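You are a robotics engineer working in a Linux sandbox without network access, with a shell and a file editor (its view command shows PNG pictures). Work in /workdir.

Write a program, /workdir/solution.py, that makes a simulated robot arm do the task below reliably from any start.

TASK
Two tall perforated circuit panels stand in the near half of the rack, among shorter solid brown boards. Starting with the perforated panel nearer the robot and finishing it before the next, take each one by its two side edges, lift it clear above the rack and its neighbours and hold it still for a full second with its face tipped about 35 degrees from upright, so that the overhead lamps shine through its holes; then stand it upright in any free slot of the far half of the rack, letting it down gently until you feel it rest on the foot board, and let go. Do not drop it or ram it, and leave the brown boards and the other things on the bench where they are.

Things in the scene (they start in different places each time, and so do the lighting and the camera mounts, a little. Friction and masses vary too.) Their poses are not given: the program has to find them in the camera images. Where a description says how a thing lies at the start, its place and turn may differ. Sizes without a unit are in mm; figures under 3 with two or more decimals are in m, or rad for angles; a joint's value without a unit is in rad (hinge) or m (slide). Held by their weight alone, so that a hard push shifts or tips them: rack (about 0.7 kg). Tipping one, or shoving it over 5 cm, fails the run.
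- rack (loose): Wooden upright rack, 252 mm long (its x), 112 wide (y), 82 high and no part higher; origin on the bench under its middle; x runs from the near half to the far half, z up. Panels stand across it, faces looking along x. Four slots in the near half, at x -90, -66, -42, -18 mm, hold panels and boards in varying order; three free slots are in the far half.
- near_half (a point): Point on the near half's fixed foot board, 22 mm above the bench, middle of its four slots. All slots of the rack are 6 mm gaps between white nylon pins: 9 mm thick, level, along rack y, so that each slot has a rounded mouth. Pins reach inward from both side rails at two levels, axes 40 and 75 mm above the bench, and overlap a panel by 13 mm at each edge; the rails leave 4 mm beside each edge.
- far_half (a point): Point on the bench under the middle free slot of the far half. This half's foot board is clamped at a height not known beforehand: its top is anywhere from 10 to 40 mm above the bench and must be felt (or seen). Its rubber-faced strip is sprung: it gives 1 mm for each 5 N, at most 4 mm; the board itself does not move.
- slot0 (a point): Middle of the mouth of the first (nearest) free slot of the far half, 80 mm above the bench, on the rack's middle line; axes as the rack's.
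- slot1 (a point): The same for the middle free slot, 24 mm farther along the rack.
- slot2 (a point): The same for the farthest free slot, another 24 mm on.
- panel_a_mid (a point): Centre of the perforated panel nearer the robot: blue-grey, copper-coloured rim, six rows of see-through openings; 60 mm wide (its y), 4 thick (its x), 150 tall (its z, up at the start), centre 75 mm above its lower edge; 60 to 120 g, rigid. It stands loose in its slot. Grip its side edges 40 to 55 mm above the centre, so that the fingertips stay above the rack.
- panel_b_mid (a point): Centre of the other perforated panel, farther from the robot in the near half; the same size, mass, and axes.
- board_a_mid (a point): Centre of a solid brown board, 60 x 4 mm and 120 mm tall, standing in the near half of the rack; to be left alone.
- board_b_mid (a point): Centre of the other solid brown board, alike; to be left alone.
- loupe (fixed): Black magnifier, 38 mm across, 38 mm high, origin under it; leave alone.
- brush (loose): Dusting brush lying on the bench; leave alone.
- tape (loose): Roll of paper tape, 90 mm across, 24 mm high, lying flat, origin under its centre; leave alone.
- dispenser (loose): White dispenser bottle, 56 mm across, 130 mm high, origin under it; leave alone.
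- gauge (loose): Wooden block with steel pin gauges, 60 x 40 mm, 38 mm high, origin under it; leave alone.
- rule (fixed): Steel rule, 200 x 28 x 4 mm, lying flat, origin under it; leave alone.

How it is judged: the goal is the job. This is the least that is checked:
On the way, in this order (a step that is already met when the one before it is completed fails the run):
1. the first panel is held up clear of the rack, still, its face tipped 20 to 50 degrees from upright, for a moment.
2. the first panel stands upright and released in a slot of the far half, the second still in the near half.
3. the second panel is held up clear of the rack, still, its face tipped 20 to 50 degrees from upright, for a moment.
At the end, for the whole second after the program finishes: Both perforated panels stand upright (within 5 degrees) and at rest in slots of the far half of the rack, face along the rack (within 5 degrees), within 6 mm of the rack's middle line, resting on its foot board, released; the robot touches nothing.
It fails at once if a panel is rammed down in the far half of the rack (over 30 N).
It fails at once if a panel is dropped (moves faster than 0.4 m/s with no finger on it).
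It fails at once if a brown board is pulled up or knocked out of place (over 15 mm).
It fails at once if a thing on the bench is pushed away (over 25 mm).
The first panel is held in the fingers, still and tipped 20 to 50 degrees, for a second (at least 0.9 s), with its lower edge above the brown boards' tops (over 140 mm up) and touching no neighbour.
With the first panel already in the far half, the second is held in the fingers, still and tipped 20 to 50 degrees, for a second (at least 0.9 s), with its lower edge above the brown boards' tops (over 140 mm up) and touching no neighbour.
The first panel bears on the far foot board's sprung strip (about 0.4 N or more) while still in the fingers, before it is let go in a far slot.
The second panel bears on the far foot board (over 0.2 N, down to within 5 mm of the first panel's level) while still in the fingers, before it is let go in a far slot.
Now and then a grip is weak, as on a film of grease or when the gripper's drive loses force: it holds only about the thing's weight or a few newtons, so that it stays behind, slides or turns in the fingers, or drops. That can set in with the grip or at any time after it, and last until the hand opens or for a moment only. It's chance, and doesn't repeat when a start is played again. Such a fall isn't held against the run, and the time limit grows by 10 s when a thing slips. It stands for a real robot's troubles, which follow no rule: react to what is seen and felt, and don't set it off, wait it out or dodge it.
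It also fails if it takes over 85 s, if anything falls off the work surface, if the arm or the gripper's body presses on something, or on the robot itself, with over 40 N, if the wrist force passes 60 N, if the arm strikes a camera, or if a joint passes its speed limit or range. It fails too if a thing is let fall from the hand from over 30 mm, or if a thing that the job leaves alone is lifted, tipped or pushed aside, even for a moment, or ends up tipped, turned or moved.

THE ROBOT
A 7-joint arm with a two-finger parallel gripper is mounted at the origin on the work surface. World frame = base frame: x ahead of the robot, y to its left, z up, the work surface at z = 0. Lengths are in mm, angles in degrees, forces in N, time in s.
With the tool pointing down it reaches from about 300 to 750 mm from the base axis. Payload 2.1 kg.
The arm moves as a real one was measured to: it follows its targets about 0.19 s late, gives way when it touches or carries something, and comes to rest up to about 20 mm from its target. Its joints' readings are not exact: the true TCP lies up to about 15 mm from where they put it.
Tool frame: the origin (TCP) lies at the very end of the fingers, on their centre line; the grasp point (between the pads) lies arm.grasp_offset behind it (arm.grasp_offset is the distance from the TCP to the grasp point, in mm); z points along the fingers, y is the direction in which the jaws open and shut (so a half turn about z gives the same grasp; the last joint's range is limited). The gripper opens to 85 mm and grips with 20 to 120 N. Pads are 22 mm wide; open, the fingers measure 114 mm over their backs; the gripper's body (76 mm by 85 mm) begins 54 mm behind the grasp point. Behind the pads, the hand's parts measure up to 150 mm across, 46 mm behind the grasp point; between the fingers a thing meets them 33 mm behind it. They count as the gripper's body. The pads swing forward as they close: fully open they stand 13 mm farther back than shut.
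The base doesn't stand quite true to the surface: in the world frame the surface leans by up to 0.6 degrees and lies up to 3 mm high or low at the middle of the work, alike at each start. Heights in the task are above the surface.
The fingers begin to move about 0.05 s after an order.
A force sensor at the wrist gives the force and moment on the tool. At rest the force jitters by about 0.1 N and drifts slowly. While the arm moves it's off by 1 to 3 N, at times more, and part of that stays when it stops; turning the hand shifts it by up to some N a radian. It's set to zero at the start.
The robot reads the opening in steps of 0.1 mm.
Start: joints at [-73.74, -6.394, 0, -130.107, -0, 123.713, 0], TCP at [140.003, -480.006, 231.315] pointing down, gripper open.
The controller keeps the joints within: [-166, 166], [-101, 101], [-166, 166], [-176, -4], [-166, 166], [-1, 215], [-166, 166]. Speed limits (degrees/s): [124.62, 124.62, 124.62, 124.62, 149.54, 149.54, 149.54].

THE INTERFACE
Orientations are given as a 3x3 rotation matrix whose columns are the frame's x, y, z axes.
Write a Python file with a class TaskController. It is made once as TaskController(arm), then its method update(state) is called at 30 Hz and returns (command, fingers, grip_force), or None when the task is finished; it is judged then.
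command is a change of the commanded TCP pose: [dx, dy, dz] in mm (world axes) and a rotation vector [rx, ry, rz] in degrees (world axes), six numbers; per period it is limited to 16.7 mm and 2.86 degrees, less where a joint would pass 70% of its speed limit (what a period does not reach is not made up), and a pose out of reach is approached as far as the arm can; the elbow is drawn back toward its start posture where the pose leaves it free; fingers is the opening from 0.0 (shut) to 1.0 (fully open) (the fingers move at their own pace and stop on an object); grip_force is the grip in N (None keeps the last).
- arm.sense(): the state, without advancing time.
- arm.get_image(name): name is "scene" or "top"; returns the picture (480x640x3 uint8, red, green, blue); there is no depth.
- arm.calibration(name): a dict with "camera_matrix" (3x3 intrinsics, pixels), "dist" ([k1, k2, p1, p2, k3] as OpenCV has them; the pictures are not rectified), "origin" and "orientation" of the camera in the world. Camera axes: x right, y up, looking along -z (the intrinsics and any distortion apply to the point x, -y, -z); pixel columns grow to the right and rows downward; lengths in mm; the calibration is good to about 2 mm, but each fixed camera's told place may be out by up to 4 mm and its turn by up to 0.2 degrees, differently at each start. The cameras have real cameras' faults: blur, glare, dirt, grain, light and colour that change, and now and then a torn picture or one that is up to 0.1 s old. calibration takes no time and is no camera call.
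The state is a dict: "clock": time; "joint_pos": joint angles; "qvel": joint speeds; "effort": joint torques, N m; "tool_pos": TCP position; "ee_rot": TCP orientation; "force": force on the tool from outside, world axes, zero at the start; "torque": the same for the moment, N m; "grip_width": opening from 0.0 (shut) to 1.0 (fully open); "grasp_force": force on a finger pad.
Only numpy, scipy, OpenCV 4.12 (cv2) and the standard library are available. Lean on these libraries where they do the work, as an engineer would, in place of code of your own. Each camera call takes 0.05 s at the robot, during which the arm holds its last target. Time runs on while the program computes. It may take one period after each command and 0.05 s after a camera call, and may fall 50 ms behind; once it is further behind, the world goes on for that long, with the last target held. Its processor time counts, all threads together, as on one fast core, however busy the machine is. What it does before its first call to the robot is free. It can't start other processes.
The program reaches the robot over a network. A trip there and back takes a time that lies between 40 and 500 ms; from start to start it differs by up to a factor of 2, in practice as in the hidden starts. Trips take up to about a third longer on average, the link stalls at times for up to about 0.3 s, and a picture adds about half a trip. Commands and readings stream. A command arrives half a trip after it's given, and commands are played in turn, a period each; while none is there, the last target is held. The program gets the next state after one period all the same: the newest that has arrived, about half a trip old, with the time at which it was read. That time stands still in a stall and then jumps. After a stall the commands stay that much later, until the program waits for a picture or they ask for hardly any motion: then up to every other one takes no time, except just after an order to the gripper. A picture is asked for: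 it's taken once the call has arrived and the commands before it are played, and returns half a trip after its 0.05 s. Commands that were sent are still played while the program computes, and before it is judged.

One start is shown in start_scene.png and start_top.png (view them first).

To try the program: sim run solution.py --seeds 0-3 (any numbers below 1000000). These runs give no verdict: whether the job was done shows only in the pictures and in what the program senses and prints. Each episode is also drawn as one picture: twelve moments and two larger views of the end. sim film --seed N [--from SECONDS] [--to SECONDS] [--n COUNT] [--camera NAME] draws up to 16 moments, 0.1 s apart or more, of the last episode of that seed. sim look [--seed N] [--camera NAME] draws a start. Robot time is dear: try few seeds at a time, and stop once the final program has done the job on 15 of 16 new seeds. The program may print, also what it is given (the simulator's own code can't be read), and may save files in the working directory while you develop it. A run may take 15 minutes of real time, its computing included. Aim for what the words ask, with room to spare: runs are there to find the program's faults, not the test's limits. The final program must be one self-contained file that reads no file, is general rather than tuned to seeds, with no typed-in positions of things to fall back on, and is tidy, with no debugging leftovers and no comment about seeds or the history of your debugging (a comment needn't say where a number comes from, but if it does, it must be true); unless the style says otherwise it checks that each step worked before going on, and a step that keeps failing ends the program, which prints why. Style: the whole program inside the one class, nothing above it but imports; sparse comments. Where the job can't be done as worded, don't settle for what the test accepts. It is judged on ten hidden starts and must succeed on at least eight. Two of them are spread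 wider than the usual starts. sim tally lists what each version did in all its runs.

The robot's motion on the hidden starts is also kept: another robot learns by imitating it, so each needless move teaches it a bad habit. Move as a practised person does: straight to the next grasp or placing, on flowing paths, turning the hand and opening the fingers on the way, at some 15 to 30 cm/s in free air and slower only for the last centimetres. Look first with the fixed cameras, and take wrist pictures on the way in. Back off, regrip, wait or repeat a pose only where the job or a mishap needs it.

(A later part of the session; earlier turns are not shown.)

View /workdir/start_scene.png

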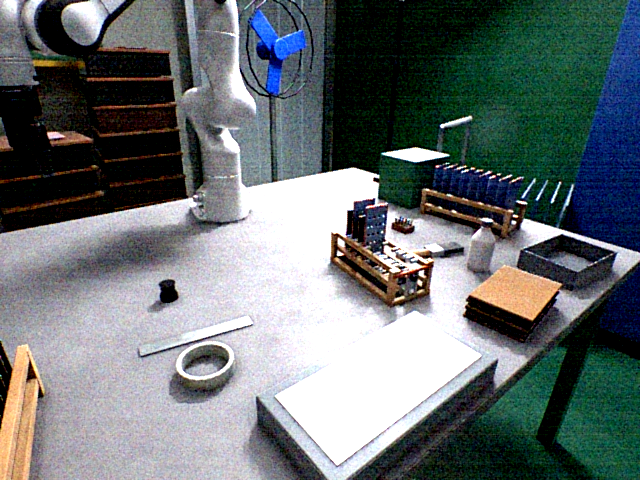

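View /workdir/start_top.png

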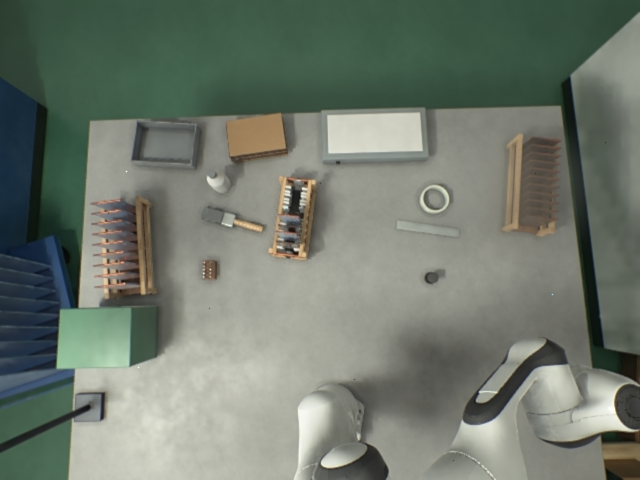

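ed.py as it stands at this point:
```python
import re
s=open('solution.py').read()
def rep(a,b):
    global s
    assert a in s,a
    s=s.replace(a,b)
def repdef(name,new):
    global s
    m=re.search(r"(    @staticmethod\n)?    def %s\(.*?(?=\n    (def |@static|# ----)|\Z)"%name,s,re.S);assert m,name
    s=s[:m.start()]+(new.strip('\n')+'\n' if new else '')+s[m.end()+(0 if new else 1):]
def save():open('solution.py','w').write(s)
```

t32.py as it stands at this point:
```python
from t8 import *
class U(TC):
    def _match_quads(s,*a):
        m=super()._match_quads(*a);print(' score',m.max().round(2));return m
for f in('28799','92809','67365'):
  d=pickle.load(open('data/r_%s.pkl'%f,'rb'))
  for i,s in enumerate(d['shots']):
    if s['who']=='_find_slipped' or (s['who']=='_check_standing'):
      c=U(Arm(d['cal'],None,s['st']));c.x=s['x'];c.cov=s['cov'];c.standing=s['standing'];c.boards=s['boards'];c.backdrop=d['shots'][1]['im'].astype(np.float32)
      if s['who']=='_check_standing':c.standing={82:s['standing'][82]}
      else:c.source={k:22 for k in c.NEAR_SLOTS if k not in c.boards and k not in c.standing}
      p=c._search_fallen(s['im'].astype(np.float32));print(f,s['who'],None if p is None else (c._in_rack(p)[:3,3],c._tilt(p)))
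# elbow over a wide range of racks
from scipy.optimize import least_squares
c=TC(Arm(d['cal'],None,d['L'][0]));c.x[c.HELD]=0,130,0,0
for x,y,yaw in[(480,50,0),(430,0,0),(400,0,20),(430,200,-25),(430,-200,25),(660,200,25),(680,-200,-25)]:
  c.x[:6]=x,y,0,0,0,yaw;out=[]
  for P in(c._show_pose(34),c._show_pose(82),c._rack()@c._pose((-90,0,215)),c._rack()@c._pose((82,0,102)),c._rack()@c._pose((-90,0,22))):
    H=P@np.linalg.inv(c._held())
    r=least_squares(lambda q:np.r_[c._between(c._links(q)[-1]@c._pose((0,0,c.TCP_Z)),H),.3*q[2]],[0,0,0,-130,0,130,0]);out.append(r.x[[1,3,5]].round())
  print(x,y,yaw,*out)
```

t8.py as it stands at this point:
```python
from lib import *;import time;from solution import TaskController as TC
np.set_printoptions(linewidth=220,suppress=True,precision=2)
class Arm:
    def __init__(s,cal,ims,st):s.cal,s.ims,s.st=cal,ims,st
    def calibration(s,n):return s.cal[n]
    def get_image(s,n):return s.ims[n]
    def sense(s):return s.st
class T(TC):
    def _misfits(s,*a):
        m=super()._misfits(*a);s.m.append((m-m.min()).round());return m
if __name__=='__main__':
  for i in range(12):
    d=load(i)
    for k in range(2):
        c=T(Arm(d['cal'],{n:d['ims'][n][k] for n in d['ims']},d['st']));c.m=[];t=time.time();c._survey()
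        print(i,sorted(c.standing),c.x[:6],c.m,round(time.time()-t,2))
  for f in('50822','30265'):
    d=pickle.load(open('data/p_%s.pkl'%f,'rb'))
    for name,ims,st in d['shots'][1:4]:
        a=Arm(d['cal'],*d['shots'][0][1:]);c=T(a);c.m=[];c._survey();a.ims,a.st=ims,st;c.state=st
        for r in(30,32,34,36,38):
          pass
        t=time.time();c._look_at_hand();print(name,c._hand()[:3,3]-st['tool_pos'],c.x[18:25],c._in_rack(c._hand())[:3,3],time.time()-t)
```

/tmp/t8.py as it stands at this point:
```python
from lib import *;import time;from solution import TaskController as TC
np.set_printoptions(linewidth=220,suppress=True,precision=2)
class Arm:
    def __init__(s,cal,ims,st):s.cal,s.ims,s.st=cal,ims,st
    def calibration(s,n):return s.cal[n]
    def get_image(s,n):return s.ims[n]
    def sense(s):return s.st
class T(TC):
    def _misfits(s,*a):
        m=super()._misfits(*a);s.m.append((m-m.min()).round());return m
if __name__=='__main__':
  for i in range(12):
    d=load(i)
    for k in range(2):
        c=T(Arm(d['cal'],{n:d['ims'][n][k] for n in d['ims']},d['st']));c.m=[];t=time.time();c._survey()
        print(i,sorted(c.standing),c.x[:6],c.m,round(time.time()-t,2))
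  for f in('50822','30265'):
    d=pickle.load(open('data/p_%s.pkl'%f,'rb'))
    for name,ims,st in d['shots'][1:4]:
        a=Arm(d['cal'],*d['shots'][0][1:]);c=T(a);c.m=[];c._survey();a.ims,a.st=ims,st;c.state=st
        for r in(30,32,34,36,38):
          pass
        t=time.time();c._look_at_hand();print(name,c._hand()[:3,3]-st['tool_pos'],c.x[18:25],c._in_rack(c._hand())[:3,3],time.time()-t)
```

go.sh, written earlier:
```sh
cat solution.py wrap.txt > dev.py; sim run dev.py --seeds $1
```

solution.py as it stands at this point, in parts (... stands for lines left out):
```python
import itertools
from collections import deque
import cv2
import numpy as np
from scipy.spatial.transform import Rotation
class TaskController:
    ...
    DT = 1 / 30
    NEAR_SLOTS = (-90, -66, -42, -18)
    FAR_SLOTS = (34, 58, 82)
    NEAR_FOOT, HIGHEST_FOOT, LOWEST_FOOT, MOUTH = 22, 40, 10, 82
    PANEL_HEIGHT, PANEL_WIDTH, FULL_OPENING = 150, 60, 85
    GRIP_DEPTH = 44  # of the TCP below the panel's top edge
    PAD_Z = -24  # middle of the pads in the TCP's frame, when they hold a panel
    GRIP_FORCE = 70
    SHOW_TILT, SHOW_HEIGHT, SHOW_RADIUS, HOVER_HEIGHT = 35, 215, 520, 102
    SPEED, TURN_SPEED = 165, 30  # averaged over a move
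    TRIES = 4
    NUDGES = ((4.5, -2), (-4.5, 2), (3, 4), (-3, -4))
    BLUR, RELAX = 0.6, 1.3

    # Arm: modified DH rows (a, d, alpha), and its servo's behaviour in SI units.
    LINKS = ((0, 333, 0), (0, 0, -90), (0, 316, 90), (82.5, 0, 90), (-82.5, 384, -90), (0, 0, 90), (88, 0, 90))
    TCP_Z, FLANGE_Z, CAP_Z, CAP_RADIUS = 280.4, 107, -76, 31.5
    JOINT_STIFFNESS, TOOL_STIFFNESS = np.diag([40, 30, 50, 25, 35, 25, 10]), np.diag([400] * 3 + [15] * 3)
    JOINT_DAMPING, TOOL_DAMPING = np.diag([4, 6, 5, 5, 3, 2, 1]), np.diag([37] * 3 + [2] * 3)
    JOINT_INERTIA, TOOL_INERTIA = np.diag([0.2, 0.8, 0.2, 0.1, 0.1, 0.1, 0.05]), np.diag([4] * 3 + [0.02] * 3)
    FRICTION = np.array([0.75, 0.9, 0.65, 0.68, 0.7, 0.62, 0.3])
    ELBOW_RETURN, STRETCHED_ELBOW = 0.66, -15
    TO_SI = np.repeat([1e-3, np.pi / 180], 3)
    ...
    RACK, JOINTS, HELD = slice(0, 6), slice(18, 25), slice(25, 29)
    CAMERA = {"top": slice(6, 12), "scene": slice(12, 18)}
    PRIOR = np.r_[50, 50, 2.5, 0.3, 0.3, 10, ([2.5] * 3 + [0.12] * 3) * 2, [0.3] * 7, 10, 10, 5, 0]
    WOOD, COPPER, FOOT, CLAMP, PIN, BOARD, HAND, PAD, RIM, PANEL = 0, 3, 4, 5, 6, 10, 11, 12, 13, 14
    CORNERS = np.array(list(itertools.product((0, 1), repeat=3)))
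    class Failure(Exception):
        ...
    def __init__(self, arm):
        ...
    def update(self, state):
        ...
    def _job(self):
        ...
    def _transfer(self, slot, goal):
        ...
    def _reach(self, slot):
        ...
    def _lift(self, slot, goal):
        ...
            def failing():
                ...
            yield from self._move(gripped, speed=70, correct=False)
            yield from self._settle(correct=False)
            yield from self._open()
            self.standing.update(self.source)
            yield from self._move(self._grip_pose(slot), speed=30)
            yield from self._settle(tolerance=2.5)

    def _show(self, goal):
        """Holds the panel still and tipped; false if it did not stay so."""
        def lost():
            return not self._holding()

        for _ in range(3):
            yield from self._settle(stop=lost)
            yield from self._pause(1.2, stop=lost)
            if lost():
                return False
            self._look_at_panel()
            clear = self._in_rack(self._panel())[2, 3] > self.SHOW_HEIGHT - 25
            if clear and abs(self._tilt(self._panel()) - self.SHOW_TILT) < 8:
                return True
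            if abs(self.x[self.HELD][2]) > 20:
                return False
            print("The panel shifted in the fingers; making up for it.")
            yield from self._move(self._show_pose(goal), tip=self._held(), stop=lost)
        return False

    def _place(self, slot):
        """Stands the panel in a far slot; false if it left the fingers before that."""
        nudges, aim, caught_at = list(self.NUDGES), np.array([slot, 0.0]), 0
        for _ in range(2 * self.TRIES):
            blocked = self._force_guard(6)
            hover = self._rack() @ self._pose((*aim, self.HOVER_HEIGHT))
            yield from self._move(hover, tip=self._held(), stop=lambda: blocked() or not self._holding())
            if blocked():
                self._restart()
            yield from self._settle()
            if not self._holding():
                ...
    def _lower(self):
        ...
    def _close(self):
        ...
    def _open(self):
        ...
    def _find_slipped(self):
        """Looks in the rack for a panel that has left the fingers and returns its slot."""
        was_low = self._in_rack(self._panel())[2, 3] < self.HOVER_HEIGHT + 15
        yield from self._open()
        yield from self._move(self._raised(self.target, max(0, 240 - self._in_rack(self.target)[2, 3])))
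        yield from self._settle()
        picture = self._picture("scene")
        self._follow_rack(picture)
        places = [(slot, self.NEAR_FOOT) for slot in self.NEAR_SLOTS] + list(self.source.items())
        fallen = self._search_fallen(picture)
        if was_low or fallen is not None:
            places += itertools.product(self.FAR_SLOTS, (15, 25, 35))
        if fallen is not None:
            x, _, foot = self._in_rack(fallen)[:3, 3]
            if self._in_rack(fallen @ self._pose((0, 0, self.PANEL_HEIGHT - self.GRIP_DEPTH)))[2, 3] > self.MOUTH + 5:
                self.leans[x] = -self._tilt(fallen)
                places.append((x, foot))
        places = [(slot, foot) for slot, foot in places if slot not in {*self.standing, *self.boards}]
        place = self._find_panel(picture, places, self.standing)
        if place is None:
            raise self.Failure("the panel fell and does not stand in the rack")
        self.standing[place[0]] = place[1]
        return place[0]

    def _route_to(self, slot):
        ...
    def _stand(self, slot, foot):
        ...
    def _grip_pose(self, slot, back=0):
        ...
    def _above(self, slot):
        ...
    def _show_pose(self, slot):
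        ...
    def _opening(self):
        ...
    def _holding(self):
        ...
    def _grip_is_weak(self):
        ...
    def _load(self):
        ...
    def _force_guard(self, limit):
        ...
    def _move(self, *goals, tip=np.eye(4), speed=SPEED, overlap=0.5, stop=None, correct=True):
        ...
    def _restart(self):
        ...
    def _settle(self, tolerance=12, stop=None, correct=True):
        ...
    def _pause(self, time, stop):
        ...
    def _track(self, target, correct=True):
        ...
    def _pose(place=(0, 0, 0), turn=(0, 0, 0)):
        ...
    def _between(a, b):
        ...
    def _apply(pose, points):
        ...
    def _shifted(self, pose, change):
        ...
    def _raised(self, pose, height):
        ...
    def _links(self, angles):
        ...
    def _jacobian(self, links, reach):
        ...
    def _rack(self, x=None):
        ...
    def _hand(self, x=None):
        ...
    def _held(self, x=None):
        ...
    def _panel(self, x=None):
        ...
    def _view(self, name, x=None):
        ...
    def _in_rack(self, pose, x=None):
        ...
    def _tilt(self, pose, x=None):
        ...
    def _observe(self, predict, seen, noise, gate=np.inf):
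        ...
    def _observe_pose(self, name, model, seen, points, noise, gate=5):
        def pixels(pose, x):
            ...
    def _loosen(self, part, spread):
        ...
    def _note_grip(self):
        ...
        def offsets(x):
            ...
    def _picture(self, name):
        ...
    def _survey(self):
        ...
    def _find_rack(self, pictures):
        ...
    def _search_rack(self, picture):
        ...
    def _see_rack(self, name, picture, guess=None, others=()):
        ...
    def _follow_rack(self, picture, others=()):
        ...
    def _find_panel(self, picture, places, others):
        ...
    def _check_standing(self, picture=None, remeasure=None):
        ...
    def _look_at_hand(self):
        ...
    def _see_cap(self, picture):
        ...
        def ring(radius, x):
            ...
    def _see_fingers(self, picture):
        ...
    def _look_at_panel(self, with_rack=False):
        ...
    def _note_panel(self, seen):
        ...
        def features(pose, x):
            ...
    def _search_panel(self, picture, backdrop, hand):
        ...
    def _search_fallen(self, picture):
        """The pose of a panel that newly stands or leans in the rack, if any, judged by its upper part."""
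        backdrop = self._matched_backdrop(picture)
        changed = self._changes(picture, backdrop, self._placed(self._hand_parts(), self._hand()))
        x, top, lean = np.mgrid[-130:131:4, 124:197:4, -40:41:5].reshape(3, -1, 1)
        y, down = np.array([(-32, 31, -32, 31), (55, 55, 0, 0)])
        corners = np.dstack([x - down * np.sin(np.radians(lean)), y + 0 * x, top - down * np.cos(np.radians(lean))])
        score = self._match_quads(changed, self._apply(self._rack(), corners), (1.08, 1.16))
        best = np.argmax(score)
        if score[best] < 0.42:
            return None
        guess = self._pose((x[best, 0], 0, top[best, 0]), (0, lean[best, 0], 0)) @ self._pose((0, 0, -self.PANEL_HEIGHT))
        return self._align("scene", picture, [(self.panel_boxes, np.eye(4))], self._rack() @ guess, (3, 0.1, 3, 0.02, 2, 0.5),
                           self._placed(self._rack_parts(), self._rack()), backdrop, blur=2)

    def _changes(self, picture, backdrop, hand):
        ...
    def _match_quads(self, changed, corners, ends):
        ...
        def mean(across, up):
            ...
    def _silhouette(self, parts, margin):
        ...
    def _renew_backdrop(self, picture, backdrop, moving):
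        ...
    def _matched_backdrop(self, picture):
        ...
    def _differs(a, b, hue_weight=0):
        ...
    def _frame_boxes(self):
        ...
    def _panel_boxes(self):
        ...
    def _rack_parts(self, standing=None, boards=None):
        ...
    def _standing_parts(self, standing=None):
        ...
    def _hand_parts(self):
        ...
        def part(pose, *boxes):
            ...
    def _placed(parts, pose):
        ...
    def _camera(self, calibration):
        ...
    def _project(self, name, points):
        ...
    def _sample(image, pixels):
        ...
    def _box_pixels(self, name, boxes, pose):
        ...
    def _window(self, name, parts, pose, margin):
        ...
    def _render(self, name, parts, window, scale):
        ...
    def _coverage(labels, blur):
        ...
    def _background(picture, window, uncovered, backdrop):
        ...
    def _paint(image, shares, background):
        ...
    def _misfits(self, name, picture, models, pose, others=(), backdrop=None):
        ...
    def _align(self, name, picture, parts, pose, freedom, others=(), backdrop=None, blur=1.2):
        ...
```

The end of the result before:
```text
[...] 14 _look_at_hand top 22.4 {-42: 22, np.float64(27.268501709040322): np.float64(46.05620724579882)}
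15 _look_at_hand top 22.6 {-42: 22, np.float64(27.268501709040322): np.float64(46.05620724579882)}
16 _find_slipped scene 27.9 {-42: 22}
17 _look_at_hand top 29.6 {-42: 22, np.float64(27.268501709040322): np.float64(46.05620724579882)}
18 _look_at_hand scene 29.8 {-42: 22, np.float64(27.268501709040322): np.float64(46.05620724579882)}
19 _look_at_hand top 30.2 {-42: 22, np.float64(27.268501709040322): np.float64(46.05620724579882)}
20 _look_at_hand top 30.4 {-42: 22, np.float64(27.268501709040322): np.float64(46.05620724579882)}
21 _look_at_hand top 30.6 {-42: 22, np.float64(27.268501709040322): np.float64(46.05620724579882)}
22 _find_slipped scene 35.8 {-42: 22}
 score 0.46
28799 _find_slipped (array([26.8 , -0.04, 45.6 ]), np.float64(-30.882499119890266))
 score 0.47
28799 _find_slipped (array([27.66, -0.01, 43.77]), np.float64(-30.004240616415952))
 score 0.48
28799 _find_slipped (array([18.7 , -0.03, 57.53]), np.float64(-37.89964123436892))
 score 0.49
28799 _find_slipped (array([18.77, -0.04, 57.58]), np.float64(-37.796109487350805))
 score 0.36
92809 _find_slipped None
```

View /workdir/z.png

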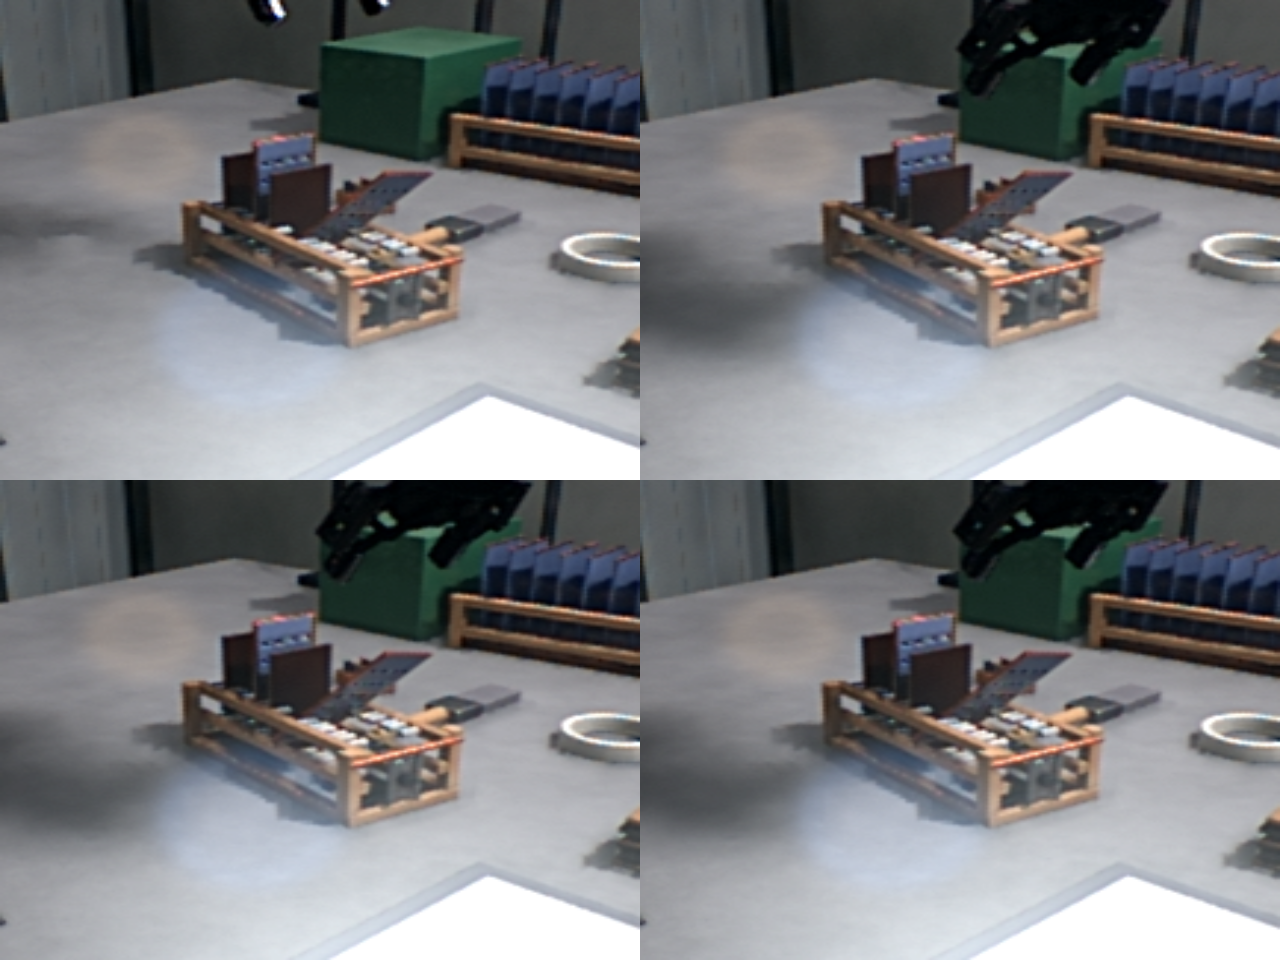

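```bash
cd /workdir && cat > e10.py <<'E'
from ed import *
rep("np.mgrid[-130:131:4, 124:197:4, -40:41:5]","np.mgrid[-130:131:4, 112:197:4, -60:61:6]")
rep(" + list(self.source.items())\n","\n        places += [(slot, foot) for slot, foot in self.source.items() if slot in self.FAR_SLOTS]\n")
rep('''            if self._in_rack(fallen @ self._pose((0, 0, self.PANEL_HEIGHT - self.GRIP_DEPTH)))[2, 3] > self.MOUTH + 5:
''','''            grip = self._in_rack(fallen @ self._pose((0, 0, self.PANEL_HEIGHT - self.GRIP_DEPTH)))
            if grip[2, 3] > self.MOUTH + 5 and abs(self._tilt(fallen)) < 32:
''')
rep("the panel fell and does not stand in the rack","the panel fell and is not seen anywhere it can be gripped")
save()
E
python3 e10.py; python3 t32.py | head -18
```

```text
 score 0.47
28799 _find_slipped (array([18.43, -0.01, 57.5 ]), np.float64(-37.853317688935526))
 score 0.47
28799 _find_slipped (array([18.09, -0.02, 58.82]), np.float64(-38.35718122539389))
 score 0.49
28799 _find_slipped (array([18.36, -0.01, 59.38]), np.float64(-38.69811003892379))
 score 0.49
28799 _find_slipped (array([18.3 , -0.02, 59.38]), np.float64(-38.62868063919706))
 score 0.38
92809 _find_slipped None
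 score 0.37
92809 _find_slipped None
 score 0.37
92809 _find_slipped None
 score 0.38
92809 _find_slipped None
 score 0.35
67365 _find_slipped None
```

```bash
cd /workdir && cat > e11.py <<'E'
from ed import *
rep('''        fallen = self._search_fallen(picture)
        if was_low or fallen is not None:
            places += itertools.product(self.FAR_SLOTS, (15, 25, 35))
''','''        if was_low:
            places += itertools.product(self.FAR_SLOTS, (15, 25, 35))
        fallen = self._search_fallen(picture)
''')
save()
E
python3 e11.py; sed -n '/def _find_slipped/,/def _route_to/p' solution.py; python3 - <<'E'
import re
s=open('/workdir/solution.py').read()
for n in set(re.findall(r'def (\w+)',s))|set(re.findall(r'\b[A-Z][A-Z_]{2,}\b',s))|set(re.findall(r'self\.(\w+) =',s)):
    if len(re.findall(r'\b%s\b'%n,s))<2:print('once',n)
print(max(map(len,s.split('\n'))))
E
sh go.sh 100-103
```

```text
    def _find_slipped(self):
        """Looks in the rack for a panel that has left the fingers and returns its slot."""
        was_low = self._in_rack(self._panel())[2, 3] < self.HOVER_HEIGHT + 15
        yield from self._open()
        yield from self._move(self._raised(self.target, max(0, 240 - self._in_rack(self.target)[2, 3])))
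        yield from self._settle()
        picture = self._picture("scene")
        self._follow_rack(picture)
        places = [(slot, self.NEAR_FOOT) for slot in self.NEAR_SLOTS]
        places += [(slot, foot) for slot, foot in self.source.items() if slot in self.FAR_SLOTS]
        if was_low:
            places += itertools.product(self.FAR_SLOTS, (15, 25, 35))
        fallen = self._search_fallen(picture)
        if fallen is not None:
            x, _, foot = self._in_rack(fallen)[:3, 3]
            grip = self._in_rack(fallen @ self._pose((0, 0, self.PANEL_HEIGHT - self.GRIP_DEPTH)))
            if grip[2, 3] > self.MOUTH + 5 and abs(self._tilt(fallen)) < 32:
                self.leans[x] = -self._tilt(fallen)
                places.append((x, foot))
        places = [(slot, foot) for slot, foot in places if slot not in {*self.standing, *self.boards}]
        place = self._find_panel(picture, places, self.standing)
        if place is None:
            raise self.Failure("the panel fell and is not seen anywhere it can be gripped")
        self.standing[place[0]] = place[1]
        return place[0]

    def _route_to(self, slot):
once INTER_AREA
once TM_CCOEFF_NORMED
once INTER_LINEAR
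once __init__
once TM_CCORR
132
seed 100: ran (32.8 s, 1.64 s of it while the program computed)
  peaks (forces smoothed over 0.04 s; joint_speed as a share of its limit): {'wrist_N': 4.35, 'joint_speed': 0.55}
  printed:
    TAG 80817
      padforce t=6.76 74 ['_lift', '_close']
      look t=11.0  moved [-0.6  1.6  1.5] held [  2.7 127.6   0.1  -0.2] tilt 34.5
      look t=12.7  moved [-0.4  1.4 -0.5] held [  4.5 127.3   0.3  -0.3] tilt -0.1
      down t=17.1 [81.6 -0.1 24. ] tilt 0.2 [-0.5  0.5  3.4] held [  4.5 127.3   0.3  -0.3]
      padforce t=20.74 75 ['_lift', '_close']
      look t=24.4  moved [-0.2  0.4  0.7] held [  0.6 129.8   0.1  -0.2] tilt 34.6
      look t=26.1  moved [-0.5  0.5 -0.2] held [  1.7 129.8   0.5  -0.6] tilt -0.1
      down t=30.0 [34.1  0.4 23.6] tilt 0.2 [-0.7  0.4  3.8] held [  1.7 129.8   0.5  -0.6]
    Both panels were shown and stand in the far half.
      rack [560.3  22.6  -1.4  -0.   -0.  -13.7] joints*10 [ 0.7  2.6  0.5  0.1  1.2 -1.1 -2.5]
seed 101: ran (35.3 s, 2.0 s of it while the program computed)
  peaks (forces smoothed over 0.04 s; joint_speed as a share of its limit): {'wrist_N': 5.5, 'joint_speed': 0.62}
  printed:
    TAG 69504
      padforce t=6.84 75 ['_lift', '_close']
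      look t=11.2  moved [0.5 1.  0.3] held [  0.5 128.6  -0.3  -0.1] tilt 34.8
      look t=13.2  moved [-1.1 -0.2 -0.3] held [  1.3 128.6   0.3  -0.3] tilt 0.1
      down t=18.3 [80.9 -2.4 19.1] tilt 0.3 [-1.  -0.2  2.8] held [  1.3 128.6   0.3  -0.3]
      padforce t=22.43 75 ['_lift', '_close']
      look t=26.2  moved [0.3 0.2 0.3] held [  0.6 130.8  -0.1  -0.1] tilt 35.1
      look t=28.1  moved [-0.   0.3 -0.5] held [  1.  131.1   0.   -0.2] tilt 0.1
      down t=31.9 [34.1 -0.1 18.4] tilt 0.1 [-2.  -0.3  4.5] held [  1.  131.1   0.   -0.2]
    Both panels were shown and stand in the far half.
      rack [ 595.5 -131.9   -1.3   -0.     0.     2.1] joints*10 [ 2.6  2.3  2.1 -2.   0.2 -0.3 -1.3]
seed 102: ran (33.97 s, 1.61 s of it while the program computed)
  peaks (forces smoothed over 0.04 s; joint_speed as a share of its limit): {'wrist_N': 4.28, 'joint_speed': 0.62}
  printed:
    TAG 3248
      padforce t=6.76 74 ['_lift', '_close']
      look t=10.9  moved [-0.2 -0.5 -0.5] held [ -0.1 129.1   0.4  -0. ] tilt 34.3
      look t=12.8  moved [-0.7  1.4 -0.6] held [  1.6 128.8   0.8   0.2] tilt 0.1
      down t=17.7 [81.5  0.  14.1] tilt 0.2 [-0.8  0.1  3.3] held [  1.6 128.8   0.8   0.2]
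      padforce t=21.43 74 ['_lift', '_close']
      look t=25.1  moved [-0.8 -0.5 -0.7] held [ -0.3 130.8   0.7  -0.1] tilt 34.0
      look t=26.8  moved [-0.3  0.8 -0.1] held [  0.7 130.7   0.9  -0.1] tilt 0.1
      down t=31.1 [34.1  0.6 13.5] tilt 0.2 [-1.2 -0.2  3.8] held [  0.7 130.7   0.9  -0.1]
    Both panels were shown and stand in the far half.
      rack [599.5 -31.7  -0.7   0.    0.2  -6.2] joints*10 [ 0.4  0.9  0.9 -1.1  0.8  0.2  0. ]
seed 103: ran (34.54 s, 1.84 s of it while the program computed)
  peaks (forces smoothed over 0.04 s; joint_speed as a share of its limit): {'wrist_N': 4.9, 'joint_speed': 0.57}
  printed:
    TAG 22151
      padforce t=6.75 74 ['_lift', '_close']
      look t=11.0  moved [-0.9  1.6  0.9] held [  1.9 128.3   0.6  -0.1] tilt 34.0
      look t=12.8  moved [ 0.1  1.9 -0.3] held [  3.2 128.1   0.9  -0.5] tilt -0.0
      down t=17.7 [82.2 -0.4 10.4] tilt 0.3 [-1.1  0.7  3. ] held [  3.2 128.1   0.9  -0.5]
      padforce t=22.10 75 ['_lift', '_close']
      look t=25.8  moved [0.1 0.7 1.1] held [  1.5 128.5   0.1  -0.2] tilt 34.9
      look t=27.7  moved [-0.1  1.1  0. ] held [  2.1 128.3   0.2  -0.6] tilt 0.1
      down t=31.6 [34.2 -1.1 10.5] tilt 0.2 [-1.1  0.7  2.8] held [  2.1 128.3   0.2  -0.6]
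    Both panels were shown and stand in the far half.
      rack [517.   17.7  -3.    0.   -0.1   9.6] joints*10 [ 2.2  1.4  2.9 -1.2  1.1  0.6 -2.8]
seed 100 drawn, picture: /workdir/pics/film_39_100.png
seed 101 drawn, picture: /workdir/pics/film_39_101.png
seed 102 drawn, picture: /workdir/pics/film_39_102.png
seed 103 drawn, picture: /workdir/pics/film_39_103.png
4 run
```

View /workdir/pics/film_39_101.png

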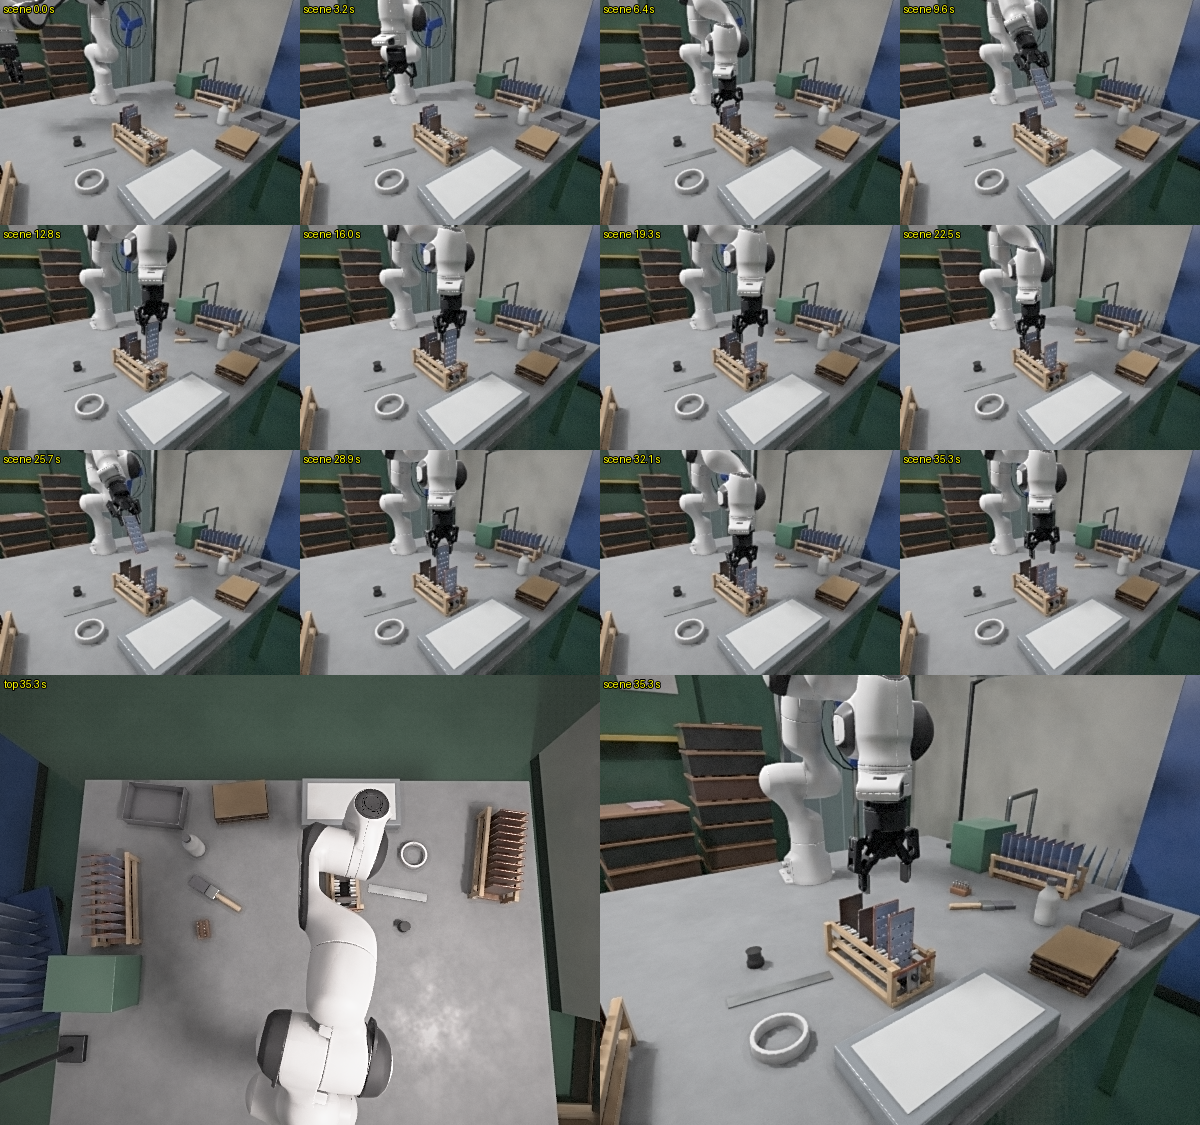

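```bash
cd /workdir && sh go.sh 104-107
```

```text
seed 104: ran (33.72 s, 1.73 s of it while the program computed)
  peaks (forces smoothed over 0.04 s; joint_speed as a share of its limit): {'wrist_N': 5.15, 'joint_speed': 0.58}
  printed:
    TAG 51027
      padforce t=6.32 75 ['_lift', '_close']
      padforce t=8.12 30 ['_lift', '_move']
      padforce t=8.25 75 ['_lift', '_move']
      look t=10.6 unsure moved [-9.2 -0.9 -7.1] held [ -1.9 129.8   5.1  -0.4] tilt 29.6
      look t=12.3  moved [-0.7  0.9 -1.5] held [  0.4 130.3   5.7  -1.4] tilt -0.5
      down t=16.8 [83.4  0.2 17.8] tilt 0.4 [-0.9  0.3  3.3] held [  0.4 130.3   5.7  -1.4]
      padforce t=20.66 75 ['_lift', '_close']
      look t=24.5  moved [-0.5 -0.6 -0.3] held [ -0.9 130.3   0.3   0.1] tilt 34.7
      look t=26.3  moved [ 0.6  0.7 -0.7] held [  0.2 130.6  -0.1   0. ] tilt 0.7
      down t=30.8 [34.4  0.2 16.4] tilt 0.2 [-0.8 -0.   3.3] held [  0.2 130.6  -0.1   0. ]
    Both panels were shown and stand in the far half.
      rack [504.  -61.8  -1.7   0.    0.3 -10.8] joints*10 [-0.   3.2  3.4 -2.   0.1  0.5 -0. ]
seed 105: ran (34.59 s, 1.55 s of it while the program computed)
  peaks (forces smoothed over 0.04 s; joint_speed as a share of its limit): {'wrist_N': 4.41, 'joint_speed': 0.58}
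  printed:
    TAG 59886
      padforce t=7.07 74 ['_lift', '_close']
      look t=11.7  moved [-0.3  0.7  0.4] held [  0.9 128.7   0.4   0.1] tilt 34.2
      look t=13.7  moved [-0.7  2.4 -0.5] held [  2.6 128.3   0.5  -0.2] tilt 0.1
      down t=17.9 [81.8  0.1 23.8] tilt 0.3 [-1.6 -0.2  3.7] held [  2.6 128.3   0.5  -0.2]
      padforce t=22.17 75 ['_lift', '_close']
      look t=26.0  moved [-0.2  0.2  0. ] held [  0.7 130.1   0.3  -0. ] tilt 34.5
      look t=27.9  moved [ 0.4  1.  -0.1] held [  1.6 129.9   0.2  -0.3] tilt 0.4
      down t=31.6 [34.3  0.4 23.6] tilt 0.2 [-1.4 -0.6  3.6] held [  1.6 129.9   0.2  -0.3]
    Both panels were shown and stand in the far half.
      rack [521.   61.5  -1.1   0.    0.   -0.4] joints*10 [ 1.4  0.5  2.1 -0.8  2.1 -0.8 -1. ]
seed 106: ran (34.18 s, 1.58 s of it while the program computed)
  peaks (forces smoothed over 0.04 s; joint_speed as a share of its limit): {'wrist_N': 4.33, 'joint_speed': 0.58}
  printed:
    TAG 89473
      padforce t=7.60 75 ['_lift', '_close']
      look t=11.8  moved [-0.6  0.1  0.7] held [ -0.5 130.8   0.6  -0.3] tilt 34.2
      look t=13.7  moved [-0.5  1.  -0.1] held [  0.2 130.7   1.   -0.2] tilt -0.1
      down t=18.0 [81.6 -1.2 20.3] tilt 0.2 [-1.3 -0.2  3.2] held [  0.2 130.7   1.   -0.2]
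      padforce t=21.79 75 ['_lift', '_close']
      look t=25.4  moved [0.  0.3 0.3] held [  0.6 130.3   0.2  -0.1] tilt 34.4
      look t=27.1  moved [-0.2 -0.5 -0.6] held [  1.3 130.6   0.4   0.2] tilt -0.0
      down t=31.3 [34.3 -0.5 20.3] tilt 0.2 [-1.5 -0.5  3.2] held [  1.3 130.6   0.4   0.2]
    Both panels were shown and stand in the far half.
      rack [546.1 -15.9  -0.4  -0.   -0.1  -1.5] joints*10 [-0.1  1.1 -0.2 -1.  -0.4  0.6 -0.6]
seed 107: ran (34.34 s, 2.11 s of it while the program computed)
  peaks (forces smoothed over 0.04 s; joint_speed as a share of its limit): {'wrist_N': 4.77, 'joint_speed': 0.56}
  printed:
    TAG 52297
      padforce t=6.59 75 ['_lift', '_close']
      look t=11.1  moved [-0.2  0.5  0.2] held [  0.3 128.8   0.2  -0.2] tilt 34.6
      look t=13.0  moved [-0.3  0.5 -0.1] held [  0.9 128.8   0.5  -0.3] tilt 0.1
      down t=17.9 [81.6  0.3 17.6] tilt 0.2 [-0.5  0.9  3.9] held [  0.9 128.8   0.5  -0.3]
      padforce t=22.02 75 ['_lift', '_close']
      look t=25.7  moved [ 0.3 -0.1  0.6] held [  0.  130.2  -0.1  -0.2] tilt 35.1
      look t=27.5  moved [ 0.4  0.7 -0.4] held [  0.5 130.3  -0.1  -0.3] tilt 0.4
      down t=31.4 [34.1 -0.3 17.7] tilt 0.1 [-0.1  1.   2.9] held [  0.5 130.3  -0.1  -0.3]
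    Both panels were shown and stand in the far half.
      rack [573.2 -84.1  -2.5   0.   -0.    6.3] joints*10 [ 1.2  2.3  1.2 -1.2 -0.6 -0.  -1.8]
seed 104 drawn, picture: /workdir/pics/film_43_104.png
seed 105 drawn, picture: /workdir/pics/film_43_105.png
seed 106 drawn, picture: /workdir/pics/film_43_106.png
seed 107 drawn, picture: /workdir/pics/film_43_107.png
4 run
```

```bash
cd /workdir && sh go.sh 108-111
```

```text
seed 108: ran (35.68 s, 1.69 s of it while the program computed)
  peaks (forces smoothed over 0.04 s; joint_speed as a share of its limit): {'wrist_N': 5.09, 'joint_speed': 0.57}
  printed:
    TAG 77106
      padforce t=6.89 75 ['_lift', '_close']
      look t=11.1  moved [-0.3  0.6  0.1] held [  1.  128.8   0.5  -0. ] tilt 34.3
      look t=12.9  moved [ 0.1  2.4 -0.5] held [  2.4 128.6   0.5  -0.2] tilt 0.2
      down t=17.6 [81.9  0.1 14.9] tilt 0.2 [-1.  -0.4  3.7] held [  2.4 128.6   0.5  -0.2]
      padforce t=21.39 41 ['_lift', '_close']
      padforce t=21.69 20 ['_lift', '_move']
    The grip went weak; setting the panel back to grip it again.
      padforce t=23.32 75 ['_lift', '_close']
      look t=27.0  moved [0.1 0.2 0.2] held [  0.  130.8   0.1  -0.1] tilt 34.6
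      look t=28.8  moved [0.8 1.3 0.2] held [  0.6 130.5  -0.2  -0.2] tilt 0.6
      down t=32.8 [34.8  0.3 15. ] tilt 0.3 [-1.5 -0.7  4.2] held [  0.6 130.5  -0.2  -0.2]
    Both panels were shown and stand in the far half.
      rack [540.1  60.4  -1.7  -0.   -0.1  -5. ] joints*10 [ 0.7  1.2  1.3 -1.8  1.8 -0.7 -1. ]
seed 109: ran (34.57 s, 1.64 s of it while the program computed)
  peaks (forces smoothed over 0.04 s; joint_speed as a share of its limit): {'wrist_N': 4.68, 'joint_speed': 0.63}
  printed:
    TAG 62196
      padforce t=7.15 75 ['_lift', '_close']
      look t=11.0  moved [0.1 0.5 0.2] held [ -0.7 128.2   0.1  -0.2] tilt 34.3
      look t=13.0  moved [-0.3  1.4  0.4] held [  0.3 127.8   0.3  -0.3] tilt -0.1
      down t=17.7 [82.1  0.1 13.2] tilt 0.1 [-0.7 -0.4  3. ] held [  0.3 127.8   0.3  -0.3]
      padforce t=21.63 75 ['_lift', '_close']
      look t=25.9  moved [-0.1 -0.  -0.1] held [ -0.7 129.7   0.1  -0.3] tilt 34.9
      look t=27.7  moved [ 0.5  0.6 -0.2] held [ -0.2 129.7  -0.1  -0.3] tilt 0.6
      down t=31.6 [34.7  0.3 12.7] tilt 0.3 [-1.1 -0.6  4. ] held [ -0.2 129.7  -0.1  -0.3]
    Both panels were shown and stand in the far half.
      rack [606.2  44.9  -0.6   0.    0.1  -5.2] joints*10 [ 0.4  0.7  1.  -1.5  0.9 -0.4 -1.9]
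seed 110: ran (34.47 s, 1.85 s of it while the program computed)
  peaks (forces smoothed over 0.04 s; joint_speed as a share of its limit): {'wrist_N': 5.22, 'joint_speed': 0.57}
  printed:
    TAG 67496
      padforce t=7.42 74 ['_lift', '_close']
      look t=11.7  moved [-0.6 -0.1 -0.1] held [ -0.1 128.8   0.5  -0. ] tilt 34.4
      look t=13.7  moved [0.2 1.6 0.1] held [  0.9 128.5   0.4  -0.3] tilt 0.4
      down t=17.5 [81.8  0.  30.6] tilt 0.2 [-0.6  0.4  2.8] held [  0.9 128.5   0.4  -0.3]
      padforce t=21.53 75 ['_lift', '_close']
      look t=25.9  moved [-0.3 -0.  -0.4] held [ -0.  130.3   0.3  -0. ] tilt 34.7
      look t=27.7  moved [-0.1  1.5  0.5] held [  0.2 129.9   0.1  -0.3] tilt 0.7
      down t=31.4 [34.8  0.4 30.4] tilt 0.3 [-1.1  0.6  3.7] held [  0.2 129.9   0.1  -0.3]
    Both panels were shown and stand in the far half.
      rack [553.9 100.   -2.8   0.    0.1  -0.5] joints*10 [ 1.1  0.5  1.8 -3.8  0.8 -0.9 -1.5]
seed 111: ran (34.0 s, 1.79 s of it while the program computed)
  peaks (forces smoothed over 0.04 s; joint_speed as a share of its limit): {'wrist_N': 5.09, 'joint_speed': 0.55}
  printed:
    TAG 93293
      padforce t=6.62 75 ['_lift', '_close']
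      look t=11.1  moved [-0.2  0.8  0.3] held [  0.2 128.6   0.2  -0.2] tilt 34.4
      look t=12.9  moved [-0.3  1.  -0.3] held [  1.2 128.6   0.7  -0.3] tilt -0.1
      down t=17.6 [81.4  0.3 26.4] tilt 0.2 [-1.4  0.4  4.3] held [  1.2 128.6   0.7  -0.3]
      padforce t=21.77 75 ['_lift', '_close']
      padforce t=25.23 18 ['_show', '_pause']
      look t=25.5 unsure moved [-2.9 -0.3 -2.9] held [ -0.3 131.3   1.9  -5.8] tilt 32.8
      padforce t=25.70 75 ['_place', '_move']
      look t=27.3  moved [-0.2  0.5 -0.4] held [  0.5 131.6   2.3  -5.9] tilt -0.4
      down t=30.9 [36.3 -0.6 27.2] tilt 0.4 [-0.4  0.1  3.7] held [  0.5 131.6   2.3  -5.9]
    Both panels were shown and stand in the far half.
      rack [530.1 -86.1  -0.7  -0.   -0.    4.1] joints*10 [ 0.3  2.   0.8 -0.9 -0.5  0.1 -1. ]
seed 108 drawn, picture: /workdir/pics/film_47_108.png
seed 109 drawn, picture: /workdir/pics/film_47_109.png
seed 110 drawn, picture: /workdir/pics/film_47_110.png
seed 111 drawn, picture: /workdir/pics/film_47_111.png
4 run
```

```bash
cd /workdir && python3 -c "
import pickle,numpy as np
np.set_printoptions(precision=2,suppress=True,linewidth=220)
for f,a,b in(('93293',23.7,26),('51027',7.95,8.5)):
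 d=pickle.load(open('data/r_%s.pkl'%f,'rb'))
 for l in d['L']:
  if a<l['clock']<b:print('%.2f'%l['clock'],l['names'][2:],round(l['grasp_force'],1),round(l['grip_width']*85,1),np.array(l['torque']),np.array(l['tool_pos']).round(1))
"
```

```text
23.73 ['_lift', '_move'] 74.6 58.3 [-0.17  1.12 -0.02] [496.9 -91.3 306.3]
23.77 ['_lift', '_move'] 74.6 58.3 [-0.18  1.17 -0.02] [497.  -90.4 304.6]
23.80 ['_lift', '_move'] 74.6 58.3 [-0.16  1.19  0.01] [497.1 -89.5 303.1]
23.83 ['_show', '_settle'] 74.6 58.3 [-0.16  1.22  0.01] [497.2 -88.7 301.8]
23.87 ['_show', '_settle'] 74.6 58.3 [-0.15  1.24  0.01] [497.3 -87.9 300.8]
23.90 ['_show', '_settle'] 74.7 58.3 [-0.15  1.23  0.03] [497.5 -87.3 300. ]
23.93 ['_show', '_settle'] 74.7 58.3 [-0.16  1.22  0.01] [497.7 -86.8 299.5]
23.97 ['_show', '_settle'] 74.7 58.3 [-0.16  1.24 -0.02] [497.9 -86.5 299.4]
24.00 ['_show', '_settle'] 74.7 58.3 [-0.12  1.15  0.02] [498.  -86.3 299.5]
24.03 ['_show', '_settle'] 74.7 58.3 [-0.19  1.17 -0.02] [498.  -86.3 299.6]
24.07 ['_show', '_pause'] 74.7 58.3 [-0.18  1.16 -0.01] [498.1 -86.3 299.6]
24.10 ['_show', '_pause'] 74.7 58.3 [-0.17  1.19  0.  ] [498.1 -86.3 299.6]
24.13 ['_show', '_pause'] 74.7 58.3 [-0.16  1.21  0.02] [498.1 -86.3 299.7]
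24.17 ['_show', '_pause'] 74.7 58.3 [-0.15  1.2   0.01] [498.2 -86.3 299.9]
24.20 ['_show', '_pause'] 74.7 58.3 [-0.16  1.21  0.01] [498.4 -86.4 300.2]
24.23 ['_show', '_pause'] 74.7 58.3 [-0.18  1.21 -0.01] [498.7 -86.5 300.7]
24.27 ['_show', '_pause'] 74.7 58.3 [-0.17  1.21 -0.  ] [499.1 -86.6 301.4]
24.30 ['_show', '_pause'] 74.7 58.3 [-0.17  1.18 -0.01] [499.5 -86.7 302.1]
24.33 ['_show', '_pause'] 74.7 58.3 [-0.17  1.15 -0.01] [499.9 -86.8 302.8]
24.37 ['_show', '_pause'] 74.7 58.3 [-0.16  1.17 -0.02] [500.3 -87.  303.5]
24.40 ['_show', '_pause'] 74.7 58.3 [-0.15  1.15 -0.01] [500.6 -87.1 304. ]
24.43 ['_show', '_pause'] 74.7 58.3 [-0.18  1.17 -0.02] [500.8 -87.1 304.4]
24.47 ['_show', '_pause'] 74.7 58.3 [-0.16  1.15 -0.02] [501.  -87.2 304.6]
24.50 ['_show', '_pause'] 74.7 58.3 [-0.17  1.17 -0.01] [501.1 -87.2 304.8]
24.53 ['_show', '_pause'] 74.7 58.3 [-0.16  1.19 -0.  ] [501.2 -87.2 304.8]
24.57 ['_show', '_pause'] 74.7 58.3 [-0.18  1.19 -0.01] [501.2 -87.3 304.8]
24.60 ['_show', '_pause'] 74.7 58.3 [-0.16  1.18 -0.01] [501.2 -87.3 304.8]
24.63 ['_show', '_pause'] 74.7 58.3 [-0.16  1.2  -0.02] [501.3 -87.3 304.7]
24.67 ['_show', '_pause'] 74.7 58.3 [-0.16  1.2  -0.  ] [501.3 -87.3 304.6]
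24.70 ['_show', '_pause'] 74.7 58.3 [-0.17  1.17 -0.  ] [501.3 -87.3 304.6]
24.73 ['_show', '_pause'] 74.7 58.3 [-0.17  1.2  -0.01] [501.3 -87.3 304.5]
24.77 ['_show', '_pause'] 74.7 58.3 [-0.16  1.18 -0.01] [501.3 -87.3 304.4]
24.80 ['_show', '_pause'] 74.7 58.3 [-0.17  1.19 -0.01] [501.4 -87.3 304.4]
24.83 ['_show', '_pause'] 74.7 58.3 [-0.17  1.2  -0.01] [501.4 -87.3 304.4]
24.87 ['_show', '_pause'] 74.7 58.3 [-0.15  1.18 -0.  ] [501.4 -87.3 304.3]
24.90 ['_show', '_pause'] 74.7 58.3 [-0.18  1.18  0.  ] [501.5 -87.4 304.3]
24.93 ['_show', '_pause'] 74.7 58.3 [-0.17  1.19 -0.02] [501.5 -87.4 304.3]
24.97 ['_show', '_pause'] 74.7 58.3 [-0.15  1.18 -0.02] [501.6 -87.4 304.3]
25.00 ['_show', '_pause'] 74.7 58.3 [-0.16  1.18 -0.01] [501.6 -87.4 304.3]
25.03 ['_show', '_pause'] 74.7 58.3 [-0.16  1.19 -0.02] [501.7 -87.4 304.3]
25.07 ['_show', '_pause'] 74.7 58.3 [-0.18  1.19 -0.01] [501.7 -87.4 304.3]
25.10 ['_show', '_pause'] 74.7 58.3 [-0.17  1.2  -0.01] [501.8 -87.5 304.2]
25.13 ['_show', '_pause'] 75.3 58.2 [0.05 0.89 0.23] [501.8 -87.5 304.2]
25.17 ['_show', '_pause'] 76.0 58.2 [-0.12  1.23  0.04] [501.9 -87.5 304.2]
25.20 ['_show', '_pause'] 59.0 58.5 [-0.13  1.25  0.01] [501.9 -87.5 304.2]
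25.23 ['_show', '_pause'] 17.7 59.3 [-0.15  1.12 -0.01] [502.  -87.5 304.2]
25.27 ['_place', '_move'] 6.1 59.5 [-0.17  1.09 -0.03] [502.  -87.5 304.2]
25.70 ['_place', '_move'] 74.7 57.9 [-0.18  1.18 -0.  ] [502.4 -87.7 303.9]
25.73 ['_place', '_move'] 74.7 57.9 [-0.16  1.18 -0.01] [502.4 -87.7 303.9]
25.77 ['_place', '_move'] 74.7 57.9 [-0.16  1.18 -0.02] [502.4 -87.7 303.9]
25.80 ['_place', '_move'] 74.7 57.9 [-0.16  1.18 -0.02] [502.4 -87.7 303.9]
25.83 ['_place', '_move'] 74.7 57.9 [-0.16  1.19  0.01] [502.4 -87.7 303.9]
25.87 ['_place', '_move'] 74.7 57.9 [-0.18  1.18  0.01] [502.4 -87.7 303.9]
25.90 ['_place', '_move'] 74.7 57.9 [-0.17  1.21 -0.02] [502.5 -87.7 303.9]
25.93 ['_place', '_move'] 74.7 57.9 [-0.14  1.2  -0.01] [502.6 -87.7 303.9]
25.97 ['_place', '_move'] 74.7 57.9 [-0.15  1.18  0.  ] [502.9 -87.9 303.6]
7.98 ['_lift', '_move'] 74.7 58.2 [ 0.07  0.62 -0.01] [486.1 -60.3 315.1]
8.02 ['_lift', '_move'] 74.7 58.2 [ 0.08  0.69 -0.  ] [489.8 -61.  314. ]
8.05 ['_lift', '_move'] 75.3 58.2 [ 0.01  0.8  -0.03] [493.5 -61.7 312.9]
8.08 ['_lift', '_move'] 75.4 58.2 [ 0.13  0.81 -0.  ] [497.2 -62.5 311.6]
8.12 ['_lift', '_move'] 30.1 59.1 [ 0.11  0.87 -0.02] [500.7 -63.3 310.2]
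8.15 ['_lift', '_move'] 11.9 59.5 [0.12 0.89 0.  ] [504.  -64.2 308.7]
8.18 ['_lift', '_move'] 8.6 59.5 [ 0.06  0.89 -0.02] [506.9 -65.  307.3]
8.22 ['_lift', '_move'] 7.6 59.5 [ 0.13  0.95 -0.  ] [509.3 -65.8 306. ]
8.25 ['_lift', '_move'] 74.8 58.2 [ 0.15  1.12 -0.02] [511.  -66.4 304.6]
8.28 ['_lift', '_move'] 74.8 58.2 [ 0.12  1.13 -0.03] [512.5 -67.  303.5]
8.32 ['_lift', '_move'] 74.8 58.2 [ 0.13  1.15 -0.02] [513.7 -67.4 302.6]
8.35 ['_lift', '_move'] 74.8 58.2 [ 0.12  1.18 -0.03] [514.6 -67.6 301.8]
8.38 ['_show', '_settle'] 74.8 58.2 [ 0.15  1.19 -0.02] [515.4 -67.7 301.2]
8.42 ['_show', '_settle'] 74.8 58.2 [ 0.16  1.22 -0.01] [516.1 -67.7 300.8]
8.45 ['_show', '_settle'] 74.8 58.2 [ 0.17  1.22 -0.  ] [516.7 -67.6 300.4]
8.48 ['_show', '_settle'] 74.8 58.2 [ 0.16  1.13 -0.01] [517.3 -67.5 300.1]
```

```bash
cd /workdir && cp solution.py v4.py && cat > e12.py <<'E'
from ed import *
repdef('_show','''
    def _show(self, goal):
        """Holds the panel still and tipped; false if it did not stay so."""
        def lost():
            return not self._holding()

        for _ in range(self.TRIES):
            yield from self._settle(stop=lost)
            still = yield from self._hold_still(self.SHOW_TIME)
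            if lost():
                return False
            believed, slipped_earlier = self._panel(), self.unsure and not self._grip_is_weak()
            self._look_at_panel()
            shift = np.linalg.norm(self._between(believed, self._panel()) * (1, 1, 1, 1.5, 1.5, 1.5))
            clear = self._in_rack(self._panel())[2, 3] > self.SHOW_HEIGHT - 25
            if clear and abs(self._tilt(self._panel()) - self.SHOW_TILT) < 8:
                if still and (slipped_earlier or shift < 6):
                    return True
                print("The panel may have moved while it was shown; holding it for another second.")
            elif abs(self.x[self.HELD][2]) > 20:
                return False
            else:
                print("The panel shifted in the fingers; making up for it.")
                yield from self._move(self._show_pose(goal), tip=self._held(), stop=lost)
        return False
''')
repdef('_pause','''
    def _hold_still(self, time):
        """True once the held panel has kept its place, and the grip its strength, for the time."""
        since = place = weak = None
        for _ in range(120):
            if not self._holding():
                break
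            if weak != self._grip_is_weak() or np.linalg.norm(self._panel()[:3, 3] - place) > 2:
                since, place, weak = self.state["clock"], self._panel()[:3, 3], self._grip_is_weak()
            if self.state["clock"] - since > time:
                return True
            yield self._track(self.target, correct=False)
        return False
''')
rep("SHOW_TILT, SHOW_HEIGHT, SHOW_RADIUS, HOVER_HEIGHT = 35, 215, 520, 102","SHOW_TILT, SHOW_TIME, SHOW_HEIGHT, SHOW_RADIUS = 35, 1.05, 215, 520\n    HOVER_HEIGHT = 102")
save()
E
python3 e12.py; grep -n "_pause" solution.py; cat > t33.py <<'E'
from t8 import *
import sys
for f in sys.argv[1:]:
  d=pickle.load(open('data/r_%s.pkl'%f,'rb'));L=d['L'];c=TC(Arm(d['cal'],None,L[0]))
  t=np.array([l['clock'] for l in L]);P=np.array([np.array(l['tool_pos'])+np.array(l['ee_rot'])[:,2]*106 for l in L])
  t,i=np.unique(t,return_index=True);P=P[i];sh=np.array(['_show' in L[k]['names'] for k in i])
  v=np.linalg.norm(P[2:]-P[:-2],axis=1)/(t[2:]-t[:-2]);out=[]
  for e in np.flatnonzero(sh[:-1]&~sh[1:]):
    r=[]
    for lim in(5,10,20):
      a=b=e-6
      while v[a]<lim:a-=1
      while v[b]<lim:b+=1
      r.append(round(t[b+1]-t[a+1],2))
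    out.append(np.array(r))
  print(f,*out)
E
python3 t33.py 80817 69504 3248 22151 51027 59886 89473 52297 77106 62196 67496 93293
```

```text
80817 [1.85 1.92 2.09] [1.41 1.51 2.01]
69504 [1.64 2.11 2.24] [1.45 1.55 1.62]
3248 [1.82 1.93 2.03] [1.47 1.5  2.  ]
22151 [0.99 2.03 2.12] [1.42 1.52 1.62]
51027 [1.74 2.01 2.14] [1.43 1.5  1.57]
59886 [2.23 2.33 2.47] [1.47 1.58 1.64]
89473 [1.56 1.97 2.08] [1.39 1.49 2.02]
52297 [1.56 1.69 2.46] [1.4  1.5  2.03]
77106 [1.82 1.89 2.06] [1.41 1.51 1.61]
62196 [1.28 1.38 1.51] [1.43 1.93 2.07]
67496 [1.87 1.97 2.13] [1.55 1.98 2.12]
93293 [1.66 2.19 2.29] [1.47 1.53 1.63]
```

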